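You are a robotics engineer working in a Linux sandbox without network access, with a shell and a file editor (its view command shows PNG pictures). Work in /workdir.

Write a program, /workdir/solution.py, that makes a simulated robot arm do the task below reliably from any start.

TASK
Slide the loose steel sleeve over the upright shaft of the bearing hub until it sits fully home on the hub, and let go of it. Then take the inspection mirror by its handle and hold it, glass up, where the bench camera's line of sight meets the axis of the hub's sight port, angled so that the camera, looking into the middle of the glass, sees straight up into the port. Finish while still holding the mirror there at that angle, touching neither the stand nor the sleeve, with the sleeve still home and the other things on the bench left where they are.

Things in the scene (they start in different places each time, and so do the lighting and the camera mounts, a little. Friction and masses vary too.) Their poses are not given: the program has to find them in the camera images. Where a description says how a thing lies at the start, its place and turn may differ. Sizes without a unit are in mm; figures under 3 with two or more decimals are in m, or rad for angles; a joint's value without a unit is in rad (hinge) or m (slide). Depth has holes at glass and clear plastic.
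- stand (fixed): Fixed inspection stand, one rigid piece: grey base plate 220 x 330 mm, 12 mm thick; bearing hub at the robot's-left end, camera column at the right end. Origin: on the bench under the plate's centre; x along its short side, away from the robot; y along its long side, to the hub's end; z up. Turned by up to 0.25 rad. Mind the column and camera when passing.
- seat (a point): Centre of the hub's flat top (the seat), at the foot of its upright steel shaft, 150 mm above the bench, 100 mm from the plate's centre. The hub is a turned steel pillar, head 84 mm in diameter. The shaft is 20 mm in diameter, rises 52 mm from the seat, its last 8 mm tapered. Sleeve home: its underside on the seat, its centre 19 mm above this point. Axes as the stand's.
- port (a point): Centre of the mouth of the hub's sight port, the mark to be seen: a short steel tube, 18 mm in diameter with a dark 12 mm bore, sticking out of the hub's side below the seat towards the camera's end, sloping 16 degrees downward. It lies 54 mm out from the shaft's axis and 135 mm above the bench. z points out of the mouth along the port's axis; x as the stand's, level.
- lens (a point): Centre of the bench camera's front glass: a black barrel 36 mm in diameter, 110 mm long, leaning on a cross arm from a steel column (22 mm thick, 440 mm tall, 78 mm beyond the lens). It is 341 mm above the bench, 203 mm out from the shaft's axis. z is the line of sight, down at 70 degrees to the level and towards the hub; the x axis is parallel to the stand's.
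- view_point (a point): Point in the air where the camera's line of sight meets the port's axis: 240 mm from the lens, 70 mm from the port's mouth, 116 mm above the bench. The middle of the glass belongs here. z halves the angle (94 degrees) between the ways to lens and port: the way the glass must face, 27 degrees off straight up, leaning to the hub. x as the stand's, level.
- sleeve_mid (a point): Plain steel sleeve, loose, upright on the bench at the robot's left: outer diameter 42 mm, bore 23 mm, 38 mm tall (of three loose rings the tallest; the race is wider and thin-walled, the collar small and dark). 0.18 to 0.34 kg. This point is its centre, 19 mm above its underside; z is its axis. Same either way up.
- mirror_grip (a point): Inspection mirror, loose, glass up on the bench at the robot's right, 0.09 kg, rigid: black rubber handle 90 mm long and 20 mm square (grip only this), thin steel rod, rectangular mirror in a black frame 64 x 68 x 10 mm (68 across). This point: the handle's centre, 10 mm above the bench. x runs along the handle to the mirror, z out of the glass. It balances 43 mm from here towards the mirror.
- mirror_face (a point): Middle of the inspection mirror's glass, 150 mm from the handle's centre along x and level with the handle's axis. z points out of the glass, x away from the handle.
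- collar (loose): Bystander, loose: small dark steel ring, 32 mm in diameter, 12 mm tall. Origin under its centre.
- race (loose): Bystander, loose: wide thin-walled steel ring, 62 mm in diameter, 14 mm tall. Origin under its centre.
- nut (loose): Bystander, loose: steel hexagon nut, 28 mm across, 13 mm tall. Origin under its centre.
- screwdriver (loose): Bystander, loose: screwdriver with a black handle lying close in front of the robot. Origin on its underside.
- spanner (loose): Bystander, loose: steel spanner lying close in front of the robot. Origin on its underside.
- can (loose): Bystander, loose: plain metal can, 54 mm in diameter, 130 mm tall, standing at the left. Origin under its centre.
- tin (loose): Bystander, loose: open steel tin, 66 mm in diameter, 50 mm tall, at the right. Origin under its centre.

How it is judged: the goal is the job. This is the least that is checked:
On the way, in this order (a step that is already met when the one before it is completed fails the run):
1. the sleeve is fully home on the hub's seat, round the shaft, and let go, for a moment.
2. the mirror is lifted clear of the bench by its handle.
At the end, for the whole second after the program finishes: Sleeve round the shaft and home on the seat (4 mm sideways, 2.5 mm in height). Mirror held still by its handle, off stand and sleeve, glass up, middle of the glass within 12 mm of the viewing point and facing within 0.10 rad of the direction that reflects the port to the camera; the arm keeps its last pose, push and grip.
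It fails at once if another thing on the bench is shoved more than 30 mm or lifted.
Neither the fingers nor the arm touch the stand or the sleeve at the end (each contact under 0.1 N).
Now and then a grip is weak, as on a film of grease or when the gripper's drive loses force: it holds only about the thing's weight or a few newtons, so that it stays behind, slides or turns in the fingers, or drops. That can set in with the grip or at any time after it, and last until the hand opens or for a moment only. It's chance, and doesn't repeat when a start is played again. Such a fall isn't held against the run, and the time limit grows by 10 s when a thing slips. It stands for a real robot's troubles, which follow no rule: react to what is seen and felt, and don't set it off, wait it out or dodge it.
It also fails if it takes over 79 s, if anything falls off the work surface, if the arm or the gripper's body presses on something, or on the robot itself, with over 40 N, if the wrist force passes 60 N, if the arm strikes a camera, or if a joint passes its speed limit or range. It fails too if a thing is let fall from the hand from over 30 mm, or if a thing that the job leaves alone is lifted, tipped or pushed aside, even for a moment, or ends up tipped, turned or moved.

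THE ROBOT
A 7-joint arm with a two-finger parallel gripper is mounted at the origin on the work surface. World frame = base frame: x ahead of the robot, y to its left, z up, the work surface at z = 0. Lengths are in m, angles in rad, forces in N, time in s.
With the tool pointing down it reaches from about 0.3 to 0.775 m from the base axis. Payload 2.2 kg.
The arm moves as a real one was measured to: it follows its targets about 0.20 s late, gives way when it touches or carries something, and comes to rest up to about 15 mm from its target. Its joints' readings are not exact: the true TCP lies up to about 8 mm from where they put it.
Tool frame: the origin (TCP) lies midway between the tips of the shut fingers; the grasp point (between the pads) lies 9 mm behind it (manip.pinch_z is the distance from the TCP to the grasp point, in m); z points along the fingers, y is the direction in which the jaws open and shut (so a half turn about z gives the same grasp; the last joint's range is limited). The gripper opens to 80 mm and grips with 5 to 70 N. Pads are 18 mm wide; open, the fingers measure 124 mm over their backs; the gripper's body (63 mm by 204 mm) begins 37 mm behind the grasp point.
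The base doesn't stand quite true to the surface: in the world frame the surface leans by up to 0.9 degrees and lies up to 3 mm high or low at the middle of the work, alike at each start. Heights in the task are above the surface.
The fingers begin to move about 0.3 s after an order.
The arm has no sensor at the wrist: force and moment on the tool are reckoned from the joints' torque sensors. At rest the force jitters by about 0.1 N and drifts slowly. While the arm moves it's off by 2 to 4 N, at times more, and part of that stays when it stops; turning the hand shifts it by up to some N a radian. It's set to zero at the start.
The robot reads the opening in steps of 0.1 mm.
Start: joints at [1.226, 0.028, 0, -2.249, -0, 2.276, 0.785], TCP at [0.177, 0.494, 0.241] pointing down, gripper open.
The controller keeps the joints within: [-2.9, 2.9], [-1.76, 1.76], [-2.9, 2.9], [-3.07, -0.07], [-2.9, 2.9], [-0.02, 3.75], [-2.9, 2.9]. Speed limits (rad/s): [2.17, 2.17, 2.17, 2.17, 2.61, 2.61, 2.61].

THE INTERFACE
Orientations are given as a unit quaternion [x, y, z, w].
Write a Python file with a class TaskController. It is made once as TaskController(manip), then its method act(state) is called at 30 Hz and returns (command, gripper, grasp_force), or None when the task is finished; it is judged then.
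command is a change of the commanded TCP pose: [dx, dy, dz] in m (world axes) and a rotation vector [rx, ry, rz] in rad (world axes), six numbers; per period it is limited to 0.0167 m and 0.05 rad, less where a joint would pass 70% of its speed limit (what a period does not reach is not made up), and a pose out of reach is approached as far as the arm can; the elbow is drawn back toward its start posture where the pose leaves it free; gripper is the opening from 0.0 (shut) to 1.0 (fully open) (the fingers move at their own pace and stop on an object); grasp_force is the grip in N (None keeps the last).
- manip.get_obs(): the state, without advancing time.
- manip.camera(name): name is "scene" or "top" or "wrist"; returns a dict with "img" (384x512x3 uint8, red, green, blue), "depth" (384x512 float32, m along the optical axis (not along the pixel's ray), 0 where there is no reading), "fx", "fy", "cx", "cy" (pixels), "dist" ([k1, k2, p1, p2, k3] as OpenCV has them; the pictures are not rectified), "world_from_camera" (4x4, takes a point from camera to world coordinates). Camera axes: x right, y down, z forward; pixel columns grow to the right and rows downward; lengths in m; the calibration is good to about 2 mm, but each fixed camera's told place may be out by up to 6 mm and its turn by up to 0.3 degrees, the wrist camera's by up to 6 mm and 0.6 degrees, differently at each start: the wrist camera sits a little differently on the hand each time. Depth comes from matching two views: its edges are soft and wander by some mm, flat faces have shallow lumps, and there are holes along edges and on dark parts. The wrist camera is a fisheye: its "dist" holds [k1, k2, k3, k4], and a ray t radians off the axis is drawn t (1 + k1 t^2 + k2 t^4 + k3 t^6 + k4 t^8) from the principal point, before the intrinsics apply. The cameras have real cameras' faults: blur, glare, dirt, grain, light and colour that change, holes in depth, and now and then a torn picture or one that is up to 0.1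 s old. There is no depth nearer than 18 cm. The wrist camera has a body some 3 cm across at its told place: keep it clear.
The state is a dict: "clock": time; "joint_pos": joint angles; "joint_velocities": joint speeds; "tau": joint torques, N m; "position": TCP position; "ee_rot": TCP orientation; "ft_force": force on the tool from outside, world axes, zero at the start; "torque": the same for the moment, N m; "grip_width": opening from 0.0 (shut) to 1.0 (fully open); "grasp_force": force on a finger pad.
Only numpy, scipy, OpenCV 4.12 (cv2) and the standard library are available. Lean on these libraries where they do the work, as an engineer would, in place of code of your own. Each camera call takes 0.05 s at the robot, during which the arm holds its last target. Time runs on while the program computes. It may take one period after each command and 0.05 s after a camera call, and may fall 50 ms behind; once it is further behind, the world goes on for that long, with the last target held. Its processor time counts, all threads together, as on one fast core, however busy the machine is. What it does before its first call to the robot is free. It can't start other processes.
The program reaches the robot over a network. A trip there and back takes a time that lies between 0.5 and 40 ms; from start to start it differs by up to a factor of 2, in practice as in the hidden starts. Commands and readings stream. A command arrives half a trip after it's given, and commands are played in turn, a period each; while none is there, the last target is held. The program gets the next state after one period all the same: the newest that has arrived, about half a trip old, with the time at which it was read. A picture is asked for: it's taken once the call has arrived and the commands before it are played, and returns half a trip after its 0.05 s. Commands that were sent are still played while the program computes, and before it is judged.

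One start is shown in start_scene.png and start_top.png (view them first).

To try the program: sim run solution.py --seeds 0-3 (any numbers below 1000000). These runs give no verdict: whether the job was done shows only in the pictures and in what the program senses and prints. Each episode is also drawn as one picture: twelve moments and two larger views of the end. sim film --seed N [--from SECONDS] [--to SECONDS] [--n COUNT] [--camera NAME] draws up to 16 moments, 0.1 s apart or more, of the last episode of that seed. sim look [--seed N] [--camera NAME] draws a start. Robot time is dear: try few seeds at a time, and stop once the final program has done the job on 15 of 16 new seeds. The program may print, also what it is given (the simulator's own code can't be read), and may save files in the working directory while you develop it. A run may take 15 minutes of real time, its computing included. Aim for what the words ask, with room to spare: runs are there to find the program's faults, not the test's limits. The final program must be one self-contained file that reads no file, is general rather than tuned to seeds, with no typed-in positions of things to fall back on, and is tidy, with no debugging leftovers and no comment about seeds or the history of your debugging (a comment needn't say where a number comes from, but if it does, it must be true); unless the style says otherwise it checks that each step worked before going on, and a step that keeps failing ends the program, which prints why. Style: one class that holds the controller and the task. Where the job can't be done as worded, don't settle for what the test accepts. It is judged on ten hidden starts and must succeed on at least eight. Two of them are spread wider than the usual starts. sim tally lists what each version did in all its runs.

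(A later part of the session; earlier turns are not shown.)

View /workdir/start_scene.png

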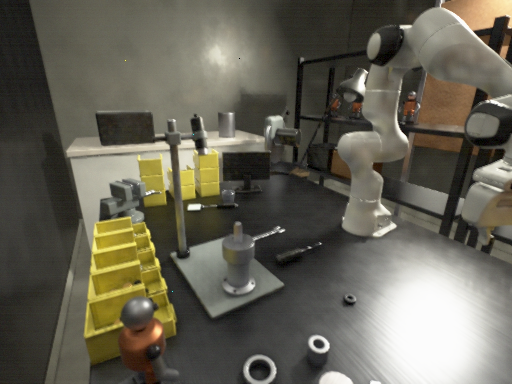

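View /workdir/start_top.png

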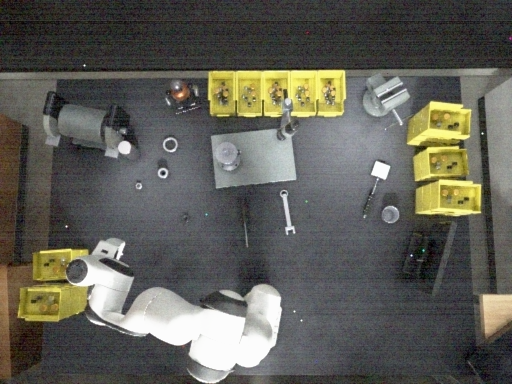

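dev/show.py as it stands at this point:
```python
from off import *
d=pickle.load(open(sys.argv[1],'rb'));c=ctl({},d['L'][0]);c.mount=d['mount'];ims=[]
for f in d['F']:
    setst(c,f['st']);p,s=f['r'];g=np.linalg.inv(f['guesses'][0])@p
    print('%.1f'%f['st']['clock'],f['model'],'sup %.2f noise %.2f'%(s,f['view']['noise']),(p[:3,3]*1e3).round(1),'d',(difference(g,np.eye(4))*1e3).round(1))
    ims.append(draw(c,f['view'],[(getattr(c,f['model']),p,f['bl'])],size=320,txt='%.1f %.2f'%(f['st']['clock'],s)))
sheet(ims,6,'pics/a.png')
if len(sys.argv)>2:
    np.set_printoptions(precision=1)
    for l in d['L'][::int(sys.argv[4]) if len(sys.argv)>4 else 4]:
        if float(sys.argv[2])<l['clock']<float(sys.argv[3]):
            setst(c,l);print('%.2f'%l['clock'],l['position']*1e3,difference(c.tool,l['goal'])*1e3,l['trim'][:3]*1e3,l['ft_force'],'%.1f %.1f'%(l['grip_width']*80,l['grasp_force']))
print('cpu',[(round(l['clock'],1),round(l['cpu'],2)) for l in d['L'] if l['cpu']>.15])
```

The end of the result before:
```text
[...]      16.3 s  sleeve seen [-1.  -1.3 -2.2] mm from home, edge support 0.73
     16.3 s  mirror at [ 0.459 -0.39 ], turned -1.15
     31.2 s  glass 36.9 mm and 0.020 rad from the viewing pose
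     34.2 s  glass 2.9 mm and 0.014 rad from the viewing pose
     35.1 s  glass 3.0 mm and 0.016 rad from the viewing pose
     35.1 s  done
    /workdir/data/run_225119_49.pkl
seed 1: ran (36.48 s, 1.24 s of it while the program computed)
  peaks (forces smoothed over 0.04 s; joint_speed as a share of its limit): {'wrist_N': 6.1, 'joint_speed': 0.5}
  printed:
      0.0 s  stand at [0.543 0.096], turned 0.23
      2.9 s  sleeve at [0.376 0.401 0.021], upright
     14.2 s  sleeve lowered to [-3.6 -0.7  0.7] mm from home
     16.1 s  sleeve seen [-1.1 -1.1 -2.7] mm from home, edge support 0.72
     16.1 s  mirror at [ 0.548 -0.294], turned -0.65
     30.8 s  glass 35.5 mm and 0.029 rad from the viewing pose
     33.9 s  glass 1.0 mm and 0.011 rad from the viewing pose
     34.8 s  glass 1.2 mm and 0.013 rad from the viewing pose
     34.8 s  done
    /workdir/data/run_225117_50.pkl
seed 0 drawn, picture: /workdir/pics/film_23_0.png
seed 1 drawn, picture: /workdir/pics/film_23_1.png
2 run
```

```bash
cd /workdir; python3 dev/show.py data/run_225119_49.pkl 3 36 5
```

View /workdir/pics/a.png

View /workdir/pics/film_23_0.png

```text
0.0 _stand_edges sup 0.91 noise 0.66 [560.6  61.9   0.7] d [ 0.6 -0.  -0.2 -0.7  0.1  3.1]
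3.0 _sleeve_edges sup 0.73 noise 0.77 [421.1 443.2  24.7] d [ 1.5  1.7 -0.6 -2.2  9.2  0. ]
3.0 _sleeve_edges sup 0.62 noise 0.77 [418.5 441.1  27.1] d [   -1.1    -0.      0.3  -689.6  1193.9 -1164.6]
4.4 _sleeve_edges sup 0.61 noise 0.66 [418.9 441.8  24.1] d [-2.2 -1.4 -0.5 -0.4  5.2  0. ]
10.2 _sleeve_edges sup 0.93 noise 0.82 [576.5 152.9 247.7] d [-1.6 -3.6 -1.7  2.6  1.1  0. ]
10.2 _stand_edges sup 0.92 noise 0.82 [570.2  61.    3.4] d [  9.5   1.5   2.6   8.6 -25.3  26.4]
14.4 _sleeve_edges sup 0.71 noise 0.71 [583.5 156.5 171.4] d [ -0.3   0.2  -0.5   2.1 -18.1   0. ]
16.3 _stand_edges sup 0.98 noise 0.80 [570.2  60.6   2.9] d [ 0.1 -0.4 -0.5 -0.9 -0.7  1.6]
16.3 _sleeve_edges sup 0.73 noise 0.80 [585.8 156.  170.8] d [-0.7 -1.5 -2.1  1.9  5.7 -0. ]
16.3 _mirror_edges sup 0.82 noise 0.76 [ 458.7 -390.4    8.5] d [-1.3 -5.2  0.  -0.1 -0.2 99.7]
23.0 _mirror_edges sup 0.80 noise 0.76 [ 459.6 -393.7   14.3] d [  3.4  -0.5   5.8   5.4 -26.6  51.7]
26.3 _mirror_edges sup 0.94 noise 0.59 [ 460.1 -395.7   40.9] d [-0.6 -3.3 -5.8  5.7 32.4  2.2]
31.2 _mirror_edges sup 0.82 noise 0.64 [419.2  54.7 140.4] d [ 0.9  0.2 -0.7 -1.3 11.7 -2.9]
31.2 _stand_edges sup 1.00 noise 0.64 [564.8  69.9   5.2] d [-7.2  7.9  2.5  3.7 12.5  2.8]
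34.2 _mirror_edges sup 0.81 noise 0.62 [441.8  72.5 119.1] d [-0.  -0.1 -0.3 -0.6 -3.9  0.4]
34.2 _stand_edges sup 1.00 noise 0.62 [565.1  69.9   4.7] d [ 0.3 -0.  -0.5 -1.4  3.6  1.1]
35.1 _mirror_edges sup 0.81 noise 0.66 [441.8  72.5 118.9] d [ 0.   0.  -0.2 -0.8 -1.8  0. ]
35.1 _stand_edges sup 1.00 noise 0.66 [565.2  69.9   4.7] d [ 0.1  0.1  0.  -0.3  1.   0.6]
3.23 [416.9 440.8 166.9] [-3.2 -4.9  4.7 -6.7  1.6 14.5] [0. 0. 0.] [ 6.2 -4.9 -1.7] 80.0 0.0
3.40 [416.5 440.7 165.6] [-3.8 -4.2 32.2 -7.2  3.8 14.8] [0. 0. 0.] [ 5.5 -4.7 -0.3] 80.0 0.0
3.57 [417.5 441.3 150.8] [-3.3 -2.5 52.3 -7.9  3.3 15.5] [0. 0. 0.] [ 4.1 -3.5  0.8] 74.5 0.0
3.73 [418.5 440.2 117.2] [ -2.5  -3.   39.6 -13.1   2.   15.4] [0. 0. 0.] [ 5.1 -3.4 -1.8] 68.2 0.0
3.90 [418.1 437.7  83.8] [ -3.   -5.4   7.  -20.    3.7  15. ] [0. 0. 0.] [ 4.8 -4.5 -1.6] 68.0 0.0
4.07 [417.4 436.5  71.5] [ -3.7  -6.7  -5.4 -21.3   6.   14.3] [0. 0. 0.] [ 3.9 -2.8 -0.5] 68.0 0.0
4.23 [418.4 438.   72.6] [ -2.7  -5.1  -4.2 -16.7   5.3  13.8] [0. 0. 0.] [ 4.5 -3.1 -0.4] 68.0 0.0
4.40 [418.8 439.   73.3] [ -2.3  -4.2  -3.6 -13.4   5.8  13.2] [0. 0. 0.] [ 4.1 -3.4 -1.3] 68.0 0.0
4.74 [418.6 439.2  73.2] [ -2.1  -3.8   4.5 -11.    8.5  11.7] [1.  1.7 0. ] [ 4.2 -3.6 -1.2] 68.0 0.0
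4.91 [418.8 440.3  72.5] [-1.2 -2.2 21.9 -6.5  6.4  8.4] [2.  3.1 0. ] [ 4.3 -3.7 -0.6] 68.0 0.0
5.08 [418.7 441.   62.3] [-0.6 -1.  29.8 -1.6  2.6  4.5] [ 2.6  3.9 -0. ] [ 4.7 -4.2  0.4] 68.0 0.0
5.24 [417.  439.6  42.6] [-1.9 -2.2 18.3 -1.7  1.6  1.4] [ 3.4  4.7 -0. ] [ 4.3 -4.5  0.2] 68.0 0.0
5.41 [416.  438.8  26.6] [-2.8 -3.   5.2 -3.   2.2 -0.7] [ 4.6  5.9 -0. ] [ 4.6 -4.  -0.4] 68.0 0.0
5.58 [417.3 440.4  20.9] [-1.6 -1.3 -0.4 -1.2  2.  -2.1] [ 5.5  6.8 -0. ] [ 4.7 -4.8 -0.6] 68.0 0.0
5.74 [419.3 442.7  21.8] [ 0.4  0.9  0.5  3.4  0.1 -3. ] [ 5.7  6.8 -0. ] [ 4.8 -5.3 -0.7] 68.0 0.0
5.91 [420.2 443.7  22.7] [ 1.3  1.9  1.4  6.3 -0.6 -3.6] [ 5.2  6.1 -0.3] [ 4.7 -4.8 -1.1] 68.0 0.0
6.08 [420.2 443.6  22.5] [ 1.3  1.8  1.2  5.8 -0.7 -2.7] [ 4.7  5.3 -0.9] [ 4.7 -4.6 -1.3] 68.0 0.0
6.24 [420.  443.3  22. ] [ 1.2  1.5  0.7  4.1 -1.1 -1.5] [ 4.2  4.6 -1.3] [ 4.9 -4.6 -1.5] 68.0 0.0
6.41 [419.9 443.   21.4] [ 1.   1.3  0.1  2.5 -1.3 -0.5] [ 4.2  4.6 -1.3] [ 5.3 -4.3 -1.2] 68.0 0.0
6.58 [419.8 442.9  21.2] [ 0.9  1.2 -0.2  1.8 -1.2 -0.2] [ 4.2  4.6 -1.3] [ 5.2 -4.2 -1. ] 68.0 0.0
6.74 [419.8 442.9  21.1] [ 0.9  1.1 -0.2  1.7 -1.2 -0.2] [ 4.2  4.6 -1.3] [ 5.2 -4.1 -1. ] 56.5 0.0
6.91 [419.7 443.   21.1] [ 0.8  1.3 -0.2  1.9 -1.  -0.1] [ 4.2  4.6 -1.3] [ 4.2 -5.3  1.2] 40.4 56.9
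7.08 [419.7 443.   21.1] [ 0.8  1.3 -6.   1.9 -1.  -0.1] [ 3.   3.4 -0.9] [ 4.9 -4.1  0.3] 40.4 59.9
7.24 [419.8 443.1  21.2] [  0.9   1.3 -36.5   2.2  -0.9   0.7] [ 1.8  2.  -0.5] [ 5.3 -3.7 -3.5] 40.4 59.9
7.41 [421.1 444.2  29.1] [  2.2   2.5 -76.3   3.7  -2.3   2.7] [ 1.1  1.2 -0.3] [ 5.2 -4.6 -6.5] 40.4 59.9
7.58 [423.9 447.6  64.6] [  5.    5.8 -94.8   4.6   0.1   5. ] [ 0.6  0.7 -0.2] [ 6.2 -2.9 -6.3] 40.4 59.9
7.74 [425.3 450.  121.9] [  6.4   8.2 -87.4   8.4   2.1   6.9] [ 0.4  0.4 -0.1] [ 6.  -2.1 -5.1] 40.4 59.9
7.91 [423.5 448.7 180.7] [  4.6   6.9 -63.4  11.8   3.4   8.2] [ 0.2  0.2 -0.1] [ 6.6 -3.  -2.9] 40.4 59.9
8.07 [420.8 445.9 225.7] [  1.7   4.5 -28.4  14.2   3.8   9.8] [ 0.1  0.1 -0. ] [ 6.1 -2.8 -2.6] 40.4 59.9
8.24 [418.9 443.4 246.8] [-8.  15.4 -7.3 15.4  3.2 34.1] [ 0.1  0.1 -0. ] [ 4.3 -3.9 -2. ] 40.4 59.9
8.41 [422.8 437.4 247.6] [-21.   38.3  -6.5  12.    5.2  73.4] [ 0.  0. -0.] [ 2.9 -2.4 -2.3] 40.4 59.9
8.57 [438.7 416.8 244.1] [-28.3  57.2 -10.    4.2   8.2 104.3] [ 0.  0. -0.] [ 4.  -2.4 -3.5] 40.4 59.9
8.74 [464.  379.3 241.8] [-29.8  65.4 -12.3  -6.   10.1 115.6] [ 0.  0. -0.] [ 5.2 -3.  -3.9] 40.4 59.9
8.91 [491.9 332.2 242.6] [-29.5  65.4 -11.5 -13.5   9.3 112.7] [ 0.  0. -0.] [ 5.4 -5.  -3.4] 40.4 59.9
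9.07 [519.2 282.2 244. ] [-27.9  59.2 -10.1 -19.3   6.6 102.2] [ 0.  0. -0.] [ 4.1 -7.5 -3.6] 40.4 59.9
9.24 [542.9 233.6 244.7] [-25.2  46.4  -9.4 -24.8   4.2  85.8] [ 0.  0. -0.] [ 5.2 -6.7 -2.8] 40.4 59.9
9.41 [559.5 191.8 245.7] [-22.2  27.9  -8.4 -23.9   3.6  57.3] [ 0.  0. -0.] [ 5.2 -7.7 -4.1] 40.4 59.9
9.57 [572.1 163.6 247.6] [-13.2   6.   -6.5 -19.5  -0.9  17.5] [ 0.  0. -0.] [ 5.2 -8.7 -3.6] 40.4 59.9
9.74 [579.3 151.6 247.7] [ -6.1  -5.9  -6.4 -18.5  -3.7  -5.9] [ 0.  0. -0.] [  5.4 -10.1  -3.5] 40.4 59.9
9.91 [580.4 152.4 246.7] [ -4.9  -5.2  -7.4 -18.5  -3.2  -5.1] [ 0.  0. -0.] [  5.2 -10.3  -2.4] 40.4 59.9
10.07 [580.  155.3 246.4] [ -5.4  -2.3  -7.7 -16.3  -2.3  -0.6] [ 0.  0. -0.] [  4.9 -10.4  -2.7] 40.4 59.9
10.42 [580.3 155.4 246.3] [ -5.2  -2.3  -6.6 -11.8   0.1  -2.7] [0.8 0.3 0. ] [  5.3 -10.4  -2.2] 40.4 59.9
10.58 [580.4 155.5 246.1] [ -6.7  -3.4   2.9 -10.6  12.7 -14.5] [2.9 1.3 0.2] [  5.4 -10.2  -2.1] 40.4 59.9
10.75 [580.7 156.8 242.2] [ -7.9  -3.1   8.7  -9.6  26.6 -23.7] [5.2 2.1 0.2] [ 5.  -9.9 -1. ] 40.4 59.9
10.92 [584.8 159.3 233. ] [ -4.   -0.7   0.7  -7.5  18.6 -15.1] [7.1 2.5 0.3] [ 5.4 -8.3 -1.8] 40.4 59.9
11.08 [587.8 160.4 225.5] [-1.   0.4 -6.8 -5.7 12.4 -7.1] [8.  2.4 0.3] [ 5.3 -8.4 -3.6] 40.4 59.9
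11.25 [589.6 160.5 224.7] [ 0.8  0.4 -7.6 -2.3  6.3 -2.5] [7.9 2.2 1.5] [ 4.4 -8.6 -3.4] 40.4 59.9
11.42 [590.7 160.4 225. ] [ 2.   0.4 -7.3  0.8  2.2 -0.4] [7.2 2.1 4.6] [ 4.  -8.5 -4. ] 40.4 59.9
11.58 [591.2 160.7 225.4] [ 2.4  0.7 -6.9  3.   1.2 -0. ] [6.3 1.9 7.6] [ 4.1 -8.3 -4.3] 40.4 59.9
11.75 [592.  161.4 226.6] [ 3.3  1.3 -5.8  5.3 -0.8  0.4] [ 5.1  1.4 10.2] [ 4.5 -8.6 -4.3] 40.4 59.9
11.92 [592.4 161.8 228.6] [ 3.6  1.8 -3.7  7.9 -3.6  0.7] [ 3.6  0.7 12.2] [ 5.6 -8.3 -4.8] 40.4 59.9
12.08 [592.7 162.1 231.1] [ 4.   2.1 -1.2 10.7 -7.2  0.7] [ 2.1 -0.1 12.4] [ 5.7 -8.4 -4.9] 40.4 59.9
12.25 [592.9 162.3 232.7] [ 4.2  2.3  0.3 12.7 -9.2  0.7] [ 0.3 -1.  12.5] [ 5.7 -8.2 -5. ] 40.4 59.9
12.42 [593.  162.1 232.8] [ 4.1  2.1  5.1 12.  -9.5  2. ] [-1.4 -1.9 12.4] [ 5.3 -8.  -5.1] 40.4 59.9
12.58 [592.2 161.4 231.8] [ 3.1  1.3 11.7  8.6 -7.5  4.9] [-3.  -2.6 12.4] [ 6.6 -7.4 -4.2] 40.4 59.9
12.75 [588.7 160.  227.4] [-0.6 -0.1 14.9  3.8  1.4  7.2] [-3.6 -2.9 12.4] [ 6.5 -7.  -3.1] 40.4 59.9
12.92 [584.5 158.6 222.1] [-5.  -1.6 17.1 -0.5 12.5  8.7] [-2.3 -2.5 12.4] [ 6.7 -7.9 -3. ] 40.4 59.9
13.08 [584.8 158.4 217.1] [-4.9 -1.9 19.8 -1.2 10.9  9.5] [-1.9 -2.3 12.4] [ 8.2 -7.6 -1.2] 40.4 59.9
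13.25 [586.2 158.9 210.4] [-3.6 -1.4 20.7 -0.8  7.8 10. ] [-1.9 -2.3 12.4] [ 7.2 -8.2 -2.5] 40.4 59.9
13.42 [586.5 158.9 201.6] [-3.6 -1.4 19.5 -1.3  8.6 10.1] [-1.9 -2.3 12.4] [ 5.5 -7.6 -2.1] 40.4 59.9
13.58 [586.7 159.  193.4] [-3.6 -1.3 18.9 -1.7  9.2 10.4] [-1.9 -2.3 12.4] [ 5.7 -7.6 -2.1] 40.4 59.9
13.75 [586.8 159.1 186. ] [-3.6 -1.3 19.1 -1.8  9.2 10.6] [-1.9 -2.3 12.4] [ 6.9 -7.9 -2.6] 40.4 59.9
13.92 [587.  159.2 178.6] [-3.6 -1.2 16.2 -1.8  9.1 10.9] [-1.9 -2.3 12.4] [ 5.9 -7.2 -2. ] 40.4 59.9
14.08 [587.1 159.3 171.9] [-3.5 -1.1  9.6 -2.3  9.8 11.3] [-1.9 -2.3 12.4] [ 5.6 -6.5 -2.3] 40.4 59.9
14.25 [587.2 159.2 170.6] [-3.3 -1.2  8.3 -2.3  9.8 11.6] [-1.9 -2.3 12.4] [ 4.5 -6.7  0.9] 40.4 59.9
14.42 [587.2 159.2 170.6] [0. 0. 0. 0. 0. 0.] [0. 0. 0.] [ 4.4 -6.7  1.2] 40.4 59.9
14.76 [587.2 159.3 170.6] [-0.   0.  -0.   0.9  0.3  0.4] [0. 0. 0.] [ 4.5 -7.5  2. ] 40.4 59.9
14.93 [587.2 159.3 170.5] [-0.   0.  -0.1  2.5  0.8 -0.1] [0. 0. 0.] [ 5.2 -7.2  1. ] 41.1 0.0
15.09 [587.  159.8 170.3] [-0.2  0.5 -0.3  3.3  1.5  0.5] [0. 0. 0.] [ 4.5 -7.2  0.6] 55.1 0.0
15.26 [586.9 160.1 170.3] [ -0.3   0.9 -16.3   3.9   1.7   1. ] [0. 0. 0.] [ 4.4 -7.5  0.6] 63.6 0.0
15.43 [587.5 160.4 172.6] [  0.3   1.1 -45.1   5.   -0.1   0.9] [0. 0. 0.] [ 4.5 -7.8 -1.6] 64.0 0.0
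15.59 [589.5 161.2 193. ] [  2.3   2.  -45.8   6.9  -0.3   1.2] [0. 0. 0.] [ 6.1 -8.7 -2.5] 64.0 0.0
15.76 [590.5 161.8 223.7] [  5.4   4.8 -15.9   7.6  10.2  13.7] [0. 0. 0.] [ 7.9 -6.5 -0.8] 64.0 0.0
15.93 [590.9 161.  238.1] [ 5.8  3.9 -1.4 12.1 -2.7 11.8] [0. 0. 0.] [ 5.1 -5.9 -1.1] 64.0 0.0
16.09 [589.9 159.5 237.3] [ 4.8  2.4 -2.2 11.6 -0.5  9.8] [0. 0. 0.] [ 5.4 -5.7 -1. ] 64.0 0.0
16.26 [588.8 159.1 236. ] [ 3.7  2.1 -3.5 11.   2.5  9.5] [0. 0. 0.] [ 5.4 -6.  -0.5] 64.0 0.0
17.73 [588.7 159.4 235.9] [14.3 -0.1 -3.6 11.9  0.8  9.4] [0. 0. 0.] [ 5.3 -6.1 -0.7] 64.0 0.0
17.89 [585.2 160.6 234.1] [46.3 -6.8 -5.4 12.8 -0.6  8.2] [0. 0. 0.] [ 7.3 -6.3 -1.1] 64.0 0.0
18.06 [563.7 166.6 230.7] [ 70.8 -11.   -8.8  12.1  11.6   6.4] [0. 0. 0.] [ 8.5 -7.3  0.2] 55.6 0.0
18.23 [524.8 178.9 230.9] [73.4 -7.9 -8.6 10.5 22.   7. ] [0. 0. 0.] [ 5.9 -9.1 -1.9] 50.2 0.0
18.39 [479.5 191.9 233.4] [50.1  0.2 -6.2  5.8 28.5 10.6] [0. 0. 0.] [ 6.2 -8.9 -0.6] 50.0 0.0
18.56 [444.6 197.6 235.8] [16.7  9.8 -2.8 -0.  29.5 13.5] [0. 0. 0.] [ 5.1 -7.7  0.5] 50.0 0.0
18.73 [431.3 194.1 237. ] [ 6.9 22.   2.1 -0.6 24.5 11.9] [0. 0. 0.] [ 5.  -7.1 -1. ] 50.0 0.0
18.89 [427.3 184.  233.5] [ 8.4 37.8  4.7 -0.2 24.3 -3.5] [0. 0. 0.] [ 6.9 -7.6 -0.6] 50.0 0.0
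19.06 [424.4 162.3 226.6] [ 12.9  50.5   5.9  -2.   26.8 -14.5] [0. 0. 0.] [ 7.6 -8.1 -1.4] 50.0 0.0
19.23 [420.  129.3 218.4] [ 17.3  58.7   7.5  -3.   28.9 -18.9] [0. 0. 0.] [ 6.6 -5.4 -0.7] 50.0 0.0
19.39 [412.8  88.3 209.4] [ 20.1  64.2   9.4  -3.3  29.6 -21.2] [0. 0. 0.] [ 5.1 -7.6 -2.1] 50.0 0.0
19.56 [403.2  41.7 199.4] [ 21.2  67.5  11.2  -2.8  29.  -22.6] [0. 0. 0.] [ 8.2 -5.6 -0.1] 50.0 0.0
19.73 [391.8  -8.5 188.6] [ 20.9  69.1  12.6  -1.1  27.1 -23.5] [0. 0. 0.] [ 6.1 -6.9  0.7] 50.0 0.0
19.89 [378.9 -60.2 178. ] [ 19.1  69.4  14.3   2.4  22.7 -24. ] [0. 0. 0.] [ 5.7 -7.  -1.1] 50.0 0.0
20.06 [ 365.  -110.8  169.8] [ 16.1  69.2  17.9   8.6  12.3 -24.5] [0. 0. 0.] [ 6.2 -5.8 -0.5] 50.0 0.0
20.23 [ 350.6 -159.1  159.6] [ 11.8  68.1  18.9  11.9   2.1 -22.5] [0. 0. 0.] [ 5.1 -7.8 -1.2] 50.0 0.0
20.39 [ 336.2 -204.9  148.7] [  6.5  64.8  18.    7.   -0.6 -15.9] [0. 0. 0.] [ 6.2 -8.3  0. ] 50.0 0.0
20.56 [ 326.4 -246.9  139.6] [  4.4  58.7  17.4   8.3  -4.  -14.6] [0. 0. 0.] [ 7.5 -7.9 -0.8] 50.0 0.0
20.73 [ 318.9 -284.4  131.1] [  2.8  48.9  15.4   8.   -4.5 -13.8] [0. 0. 0.] [ 7.2 -6.5 -0.5] 50.0 0.0
20.89 [ 311.6 -316.6  123.3] [ -0.6  34.6  11.8   5.4  -0.3 -13.4] [0. 0. 0.] [ 5.  -8.  -0.6] 50.0 0.0
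21.06 [ 307.  -339.4  116.9] [ -3.8  18.1   6.9   2.8   5.  -11.8] [0. 0. 0.] [ 4.8 -7.9 -0.8] 50.0 0.0
21.23 [ 305.7 -350.9  112.4] [-12.2   8.1   3.6   1.   10.3  34. ] [0. 0. 0.] [ 5.3 -7.4  0.9] 50.0 0.0
21.39 [ 309.6 -353.9  110.6] [-26.5   9.2   5.1   1.2   8.4 137.9] [0. 0. 0.] [ 4.2 -7.2  1. ] 50.0 0.0
21.56 [ 323.3 -356.8  110.3] [-38.5  12.1   9.5  -4.7   0.1 219.9] [0. 0. 0.] [ 4.8 -7.6 -2.3] 50.0 0.0
21.73 [ 345.8 -361.5  108.3] [-44.8  13.7  12.6 -14.1  -7.3 263.9] [0. 0. 0.] [ 4.4 -9.  -1.1] 50.0 0.0
21.89 [ 371.9 -368.   103.9] [-46.8  13.5  13.2 -15.5  -8.7 270. ] [0. 0. 0.] [  4.7 -11.7   0.1] 50.0 0.0
22.06 [ 399.7 -374.5   98.6] [-42.1  12.2  12.  -14.9  -7.7 240.3] [0. 0. 0.] [  2.8 -11.8   0.2] 50.0 0.0
22.23 [ 425.4 -379.9   92.8] [-30.6   9.9   8.8 -14.2  -5.4 175. ] [0. 0. 0.] [  3.1 -12.1  -1.4] 50.0 0.0
22.39 [ 444.3 -384.4   87.5] [-14.4   6.    4.  -14.4  -2.5  81.6] [0. 0. 0.] [  2.6 -12.3  -0.5] 50.0 0.0
22.56 [ 453.5 -386.5   83.7] [ -5.1   4.    0.2 -15.2  -0.5  34.2] [0. 0. 0.] [  2.7 -13.6  -0.7] 50.0 0.0
22.73 [ 456.2 -386.5   82.1] [ -2.5   4.   -1.4 -11.7  -3.5  19.1] [0. 0. 0.] [  2.2 -13.9  -1.3] 50.0 0.0
22.89 [ 456.6 -387.    81.8] [-2.1  3.5 -1.7 -6.4 -8.4 11.6] [0. 0. 0.] [  2.3 -13.   -0.7] 50.0 0.0
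23.23 [ 456.8 -387.5   80.8] [-2.   3.2 -0.2 -1.  -7.8  5.2] [ 0.3 -0.5  0. ] [  2.2 -13.6  -0.4] 50.0 0.0
23.40 [ 456.8 -387.3   80.4] [ -2.5   5.   19.1  11.    0.5 -18.8] [ 1.1 -1.7  0. ] [  2.3 -13.8  -0.1] 50.0 0.0
23.57 [ 456.3 -386.5   72.6] [ -3.4   7.3  28.4  23.2  11.6 -33.5] [ 2.2 -3.6  0. ] [  3.1 -14.4   0.4] 50.0 0.0
23.73 [ 456.1 -388.4   54.3] [ -3.6   5.5  18.   14.6  12.9 -25.9] [ 3.5 -5.9 -0. ] [  2.  -15.5  -0.4] 50.0 0.0
23.90 [ 457.1 -391.    40.3] [ -2.6   2.8  21.5   7.1  12.8 -18.3] [ 4.9 -7.5 -0. ] [  2.1 -14.3  -1. ] 50.0 0.0
24.07 [ 459.1 -393.    27.7] [ -0.7   0.8  19.2   1.4   7.2 -12.2] [ 5.4 -8.2 -0. ] [  3.1 -14.4  -2. ] 50.0 0.0
24.23 [ 459.7 -394.1   14.3] [-0.1 -0.2  5.8 -0.8  4.6 -5.8] [ 5.5 -8.2 -0. ] [  4.1 -14.5  -0.9] 50.0 0.0
24.40 [ 460.3 -395.     8. ] [ 0.6 -1.2 -0.5 -1.5  3.2 -0.9] [ 5.4 -7.9 -0. ] [  3.7 -15.3   0.1] 50.0 0.0
24.57 [ 461.3 -395.9    8.1] [ 1.6 -2.  -0.4 -1.6  0.2  3.3] [ 5.4 -7.8 -0. ] [  3.1 -14.3   0.3] 50.0 0.0
24.73 [ 461.7 -396.3    8.3] [ 2.  -2.4 -0.3 -1.4 -1.2  7.4] [ 5.4 -7.8 -0. ] [  2.4 -14.1   0.3] 50.0 0.0
24.90 [ 461.7 -396.4    8.1] [ 2.  -2.5 -0.4 -1.  -1.5 11.5] [ 5.4 -7.8 -0. ] [  2.4 -14.    0.2] 41.6 0.0
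25.07 [ 461.6 -396.5    8. ] [ 1.9 -2.6 -0.6 -0.7 -1.8 15.4] [ 5.4 -7.8 -0. ] [  2.7 -14.    0.1] 25.4 0.1
25.23 [ 461.9 -396.4    7.9] [ 2.2 -2.6 -1.2 -0.4 -2.3 19.3] [ 4.8 -7.  -0. ] [  2.2 -13.4   1. ] 19.1 59.9
25.40 [ 462.  -396.5    8. ] [  2.3  -2.7 -18.3  -0.1  -2.7  22.2] [ 2.8 -4.1 -0. ] [  2.4 -13.3   1.1] 19.1 59.9
25.57 [ 463.1 -397.6   10.8] [  3.4  -3.8 -35.2  -4.2  -4.9  20.6] [ 1.7 -2.4 -0. ] [  2.3 -14.4  -2.4] 19.1 45.0
25.73 [ 466.8 -399.6   25.7] [  7.   -5.7 -22.8  -8.3  -9.8  17. ] [ 1.4 -2.  -0. ] [  2.5 -13.7  -0.2] 18.9 60.0
25.90 [ 468.1 -400.    39.9] [  8.4  -6.1  -8.6  -9.1 -12.9  14.5] [ 1.4 -2.  -0. ] [  2.2 -14.1  -0.5] 18.9 60.0
26.07 [ 466.7 -398.9   42.2] [  6.9  -5.1  -6.3  -7.8 -11.9  13.8] [ 1.4 -2.  -0. ] [  2.8 -14.1   0.8] 18.9 60.0
26.23 [ 465.1 -397.9   40.8] [ 5.4 -4.  -7.7 -5.2 -8.9 13.6] [ 1.4 -2.  -0. ] [  2.8 -14.8   0. ] 18.9 60.0
26.66 [ 464.9 -397.6   40.4] [ 8.1 -4.5 -9.3 -4.3 -9.  -3.9] [ 1.  -1.4 -0. ] [  2.5 -15.    0. ] 18.9 60.0
26.82 [ 464.  -397.2   40.2] [ 23.1  -7.5 -16.1  -4.9  -9.9 -93.6] [ 0.6 -0.9 -0. ] [  3.1 -15.8  -0. ] 18.9 60.0
26.99 [ 455.4 -394.4   41.5] [  39.8  -10.4  -25.3   -3.5   -4.6 -193.9] [ 0.3 -0.5 -0. ] [  3.9 -13.8  -1.5] 18.9 60.0
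27.16 [ 434.8 -391.5   48.5] [  49.4  -14.2  -30.7    1.8    1.4 -253.6] [ 0.2 -0.3 -0. ] [  5.7 -12.9  -1.8] 18.9 60.0
27.32 [ 405.9 -388.    60.8] [  50.6  -17.5  -30.9    8.1    5.5 -272.6] [ 0.1 -0.2 -0. ] [  6.6 -11.6  -3.7] 18.9 60.0
27.49 [ 374.5 -382.5   74.9] [  44.6  -17.6  -27.3   13.7    7.  -249.7] [ 0.1 -0.1 -0. ] [  5.8 -10.1  -1.2] 18.9 60.0
27.66 [ 346.  -375.5   88. ] [  31.9  -14.1  -20.8   17.4    6.9 -185. ] [ 0.  -0.1 -0. ] [ 5.  -8.9 -2.4] 18.9 60.0
27.82 [ 324.9 -369.    97.9] [ 13.4  -9.7 -12.1  18.4   6.9 -86.8] [ 0. -0. -0.] [ 4.4 -9.  -2.3] 18.9 60.0
27.99 [ 315.4 -363.6  103.3] [  0.7 -19.2  -6.7  17.6   7.5 -37. ] [ 0. -0. -0.] [ 3.8 -8.9 -1.4] 18.9 60.0
28.16 [ 315.8 -353.4  103.6] [ -5.1 -38.   -6.4  20.    7.8 -19.1] [ 0. -0. -0.] [ 4.7 -8.9 -1.4] 18.9 60.0
28.32 [ 321.1 -331.6  101.4] [ -8.4 -55.9  -8.6  23.1   9.4   1.7] [ 0. -0. -0.] [ 5.  -9.4 -0.9] 18.9 60.0
28.49 [ 331.5 -295.4  100.1] [ -8.3 -67.1  -9.9  25.   12.3  10. ] [ 0. -0. -0.] [ 6.7 -9.4 -1.9] 18.9 60.0
28.66 [ 343.6 -248.6  100.1] [ -7.4 -72.4  -9.9  23.7  16.4  16.6] [ 0. -0. -0.] [ 7.4 -7.4 -1.4] 18.9 60.0
28.82 [ 355.1 -196.1  101. ] [ -7.5 -73.4  -9.   19.1  20.7  22.7] [ 0. -0. -0.] [ 4.3 -7.3 -2.7] 18.9 60.0
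28.99 [ 365.7 -140.9  102.2] [ -8.1 -70.3  -7.8  15.6  22.2  25. ] [ 0. -0. -0.] [ 5.8 -8.8 -1.9] 18.9 60.0
29.16 [375.3 -86.9 103.6] [ -8.8 -63.7  -6.4  11.2  22.3  26. ] [ 0. -0. -0.] [ 5.5 -9.8 -1.2] 18.9 60.0
29.32 [383.2 -37.4 104.8] [ -9.5 -54.   -5.2   6.3  20.5  25.4] [ 0. -0. -0.] [ 6.  -8.5 -1.4] 18.9 60.0
29.49 [386.7   4.6 105.7] [-12.2 -40.8  -4.3   3.6  17.4  20.4] [ 0. -0. -0.] [ 5.7 -8.4 -2.4] 18.9 60.0
29.66 [391.3  36.5 109. ] [-10.9 -24.   -1.    2.9   6.9  14.1] [ 0. -0. -0.] [ 6.  -8.1 -2.8] 18.9 60.0
29.82 [395.1  56.4 110.6] [-8.3 -5.3 -0.6 20.5 -1.4 11.6] [ 0. -0. -0.] [ 5.9 -6.2 -1.7] 18.9 60.0
29.99 [397.3  62.7 110.4] [-10.8   2.1  -6.9 100.8 -10.9  12. ] [ 0. -0. -0.] [ 5.1 -6.8 -1.6] 18.9 60.0
30.16 [400.1  60.2 112.7] [-15.    1.2 -13.5 168.4 -13.1  14.4] [ 0. -0. -0.] [ 5.7 -7.1 -1.7] 18.9 60.0
30.32 [404.7  58.9 119.9] [-17.3   1.4 -15.1 188.2  -7.8  15.9] [ 0. -0. -0.] [ 6.  -7.9 -2. ] 18.9 60.0
30.49 [410.8  58.6 130.1] [-16.    2.2 -11.1 152.1  -3.2  15.6] [ 0. -0. -0.] [ 7.1 -7.3 -2. ] 18.9 60.0
30.66 [416.9  58.9 138.5] [-10.8   2.6  -3.8  70.5   1.1  13.9] [ 0. -0. -0.] [ 5.7 -7.9 -1.6] 18.9 60.0
30.82 [421.   59.6 140.9] [-6.7  3.4 -1.4 31.4  3.3 11. ] [ 0. -0. -0.] [ 5.6 -7.5 -0. ] 18.9 60.0
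30.99 [422.4  58.1 140. ] [-5.3  1.9 -2.3 25.2  6.2  7.5] [ 0. -0. -0.] [ 5.4 -8.  -0. ] 18.9 60.0
31.16 [422.7  57.  139.4] [-5.   0.7 -3.  24.1  7.2  5.1] [ 0. -0. -0.] [ 5.6 -7.9  0.1] 18.9 60.0
31.50 [422.8  57.3 139.4] [-8.1 -2.2  1.3 21.4  6.5  4.6] [ 1.5 -0.3  0.7] [ 5.7 -8.1 -0.1] 18.9 60.0
31.67 [424.9  58.3 138.9] [-13.   -8.2  10.   15.    2.3   0.6] [ 3.  -0.5  1.1] [ 5.5 -8.8  0.4] 18.9 60.0
31.83 [430.5  63.6 134.4] [-13.8  -9.5  14.    7.6  -2.9  -0.8] [ 4.7 -0.1  0.7] [ 6.  -8.4  0.5] 18.9 60.0
32.00 [437.8  71.  125.7] [-8.6 -4.3  8.1  4.1 -2.4  0. ] [ 6.6  0.3 -0.1] [ 6.4 -8.1 -0.5] 18.9 60.0
32.17 [443.9  75.9 117.5] [-2.5  0.6 -0.1  2.3  3.1 -0.8] [ 8.2  0.3 -0.1] [ 5.7 -8.6 -0.2] 18.9 60.0
32.33 [447.9  76.7 114.3] [ 1.5  1.4 -3.3 -0.1  5.7 -2.4] [ 8.2 -0.2 -0.1] [ 5.3 -8.  -0.5] 18.9 60.0
32.50 [449.6  75.9 114.2] [ 3.2  0.7 -3.4 -3.   4.  -3.5] [ 7.  -0.6  0.5] [ 5.1 -7.5 -0.9] 18.9 60.0
32.67 [449.7  75.4 114.2] [ 3.3  0.1 -3.4 -6.4  3.4 -3.1] [ 5.7 -0.8  1.9] [ 5.3 -8.2 -0.8] 18.9 60.0
32.83 [449.7  75.3 114.1] [ 3.3 -0.  -3.4 -9.3  2.9 -1.9] [ 4.3 -0.8  3.3] [ 4.8 -8.  -0.5] 18.9 60.0
33.00 [449.8  75.1 114.2] [  3.3  -0.2  -3.4 -12.    2.4  -1. ] [ 2.9 -0.7  4.8] [ 4.7 -7.9 -0.2] 18.9 60.0
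33.17 [449.9  74.9 114.3] [  3.5  -0.4  -3.3 -14.4   1.7  -0.4] [ 1.5 -0.6  6.2] [ 4.9 -7.7 -0.4] 18.9 60.0
33.33 [450.5  74.7 115.5] [  4.1  -0.6  -2.1 -16.1  -1.2  -0. ] [-0.1 -0.4  7.3] [ 5.4 -7.7 -0.7] 18.9 60.0
33.50 [451.   74.5 117.2] [  4.5  -0.8  -0.3 -17.3  -4.9   0.3] [-1.9 -0.1  7.7] [ 5.4 -7.4 -0.9] 18.9 60.0
33.67 [449.4  74.3 118.3] [  3.   -1.    0.7 -16.8  -5.5  -2.9] [-3.5  0.3  7.5] [ 5.9 -7.8 -1.4] 18.9 60.0
33.83 [447.4  74.7 118.6] [  0.9  -0.6   1.  -13.2  -5.6  -7.4] [-4.2  0.6  7.1] [ 6.3 -7.8 -1.1] 18.9 60.0
34.00 [446.   75.1 118.4] [-0.5 -0.2  0.8 -7.9 -5.1 -8.5] [-4.3  0.7  7. ] [ 6.1 -8.5 -0.9] 18.9 60.0
34.17 [445.5  75.  118.2] [-0.9 -0.3  0.6 -4.7 -4.  -7.6] [-4.3  0.7  7. ] [ 6.1 -8.2 -0.8] 18.9 60.0
34.51 [445.4  75.1 118.2] [-1.  -0.2  0.6 -4.3 -3.9 -7. ] [-4.3  0.7  7. ] [ 6.1 -8.4 -0.6] 18.9 60.0
34.67 [445.4  75.  118.2] [-1.  -0.3  0.6 -4.3 -4.  -7.1] [-4.3  0.7  7. ] [ 6.1 -8.2 -0.4] 18.9 60.0
34.84 [445.5  74.9 118.2] [-1.  -0.4  0.6 -4.4 -4.  -7.1] [-4.3  0.7  7. ] [ 6.2 -8.3 -0.5] 18.9 60.0
35.01 [445.5  74.9 118.2] [-1.  -0.3  0.6 -4.6 -4.  -7.1] [-4.3  0.7  7. ] [ 6.2 -8.3 -0.6] 18.9 60.0
cpu [(0.0, 0.43), (16.3, 0.98), (26.3, 0.15)]
```

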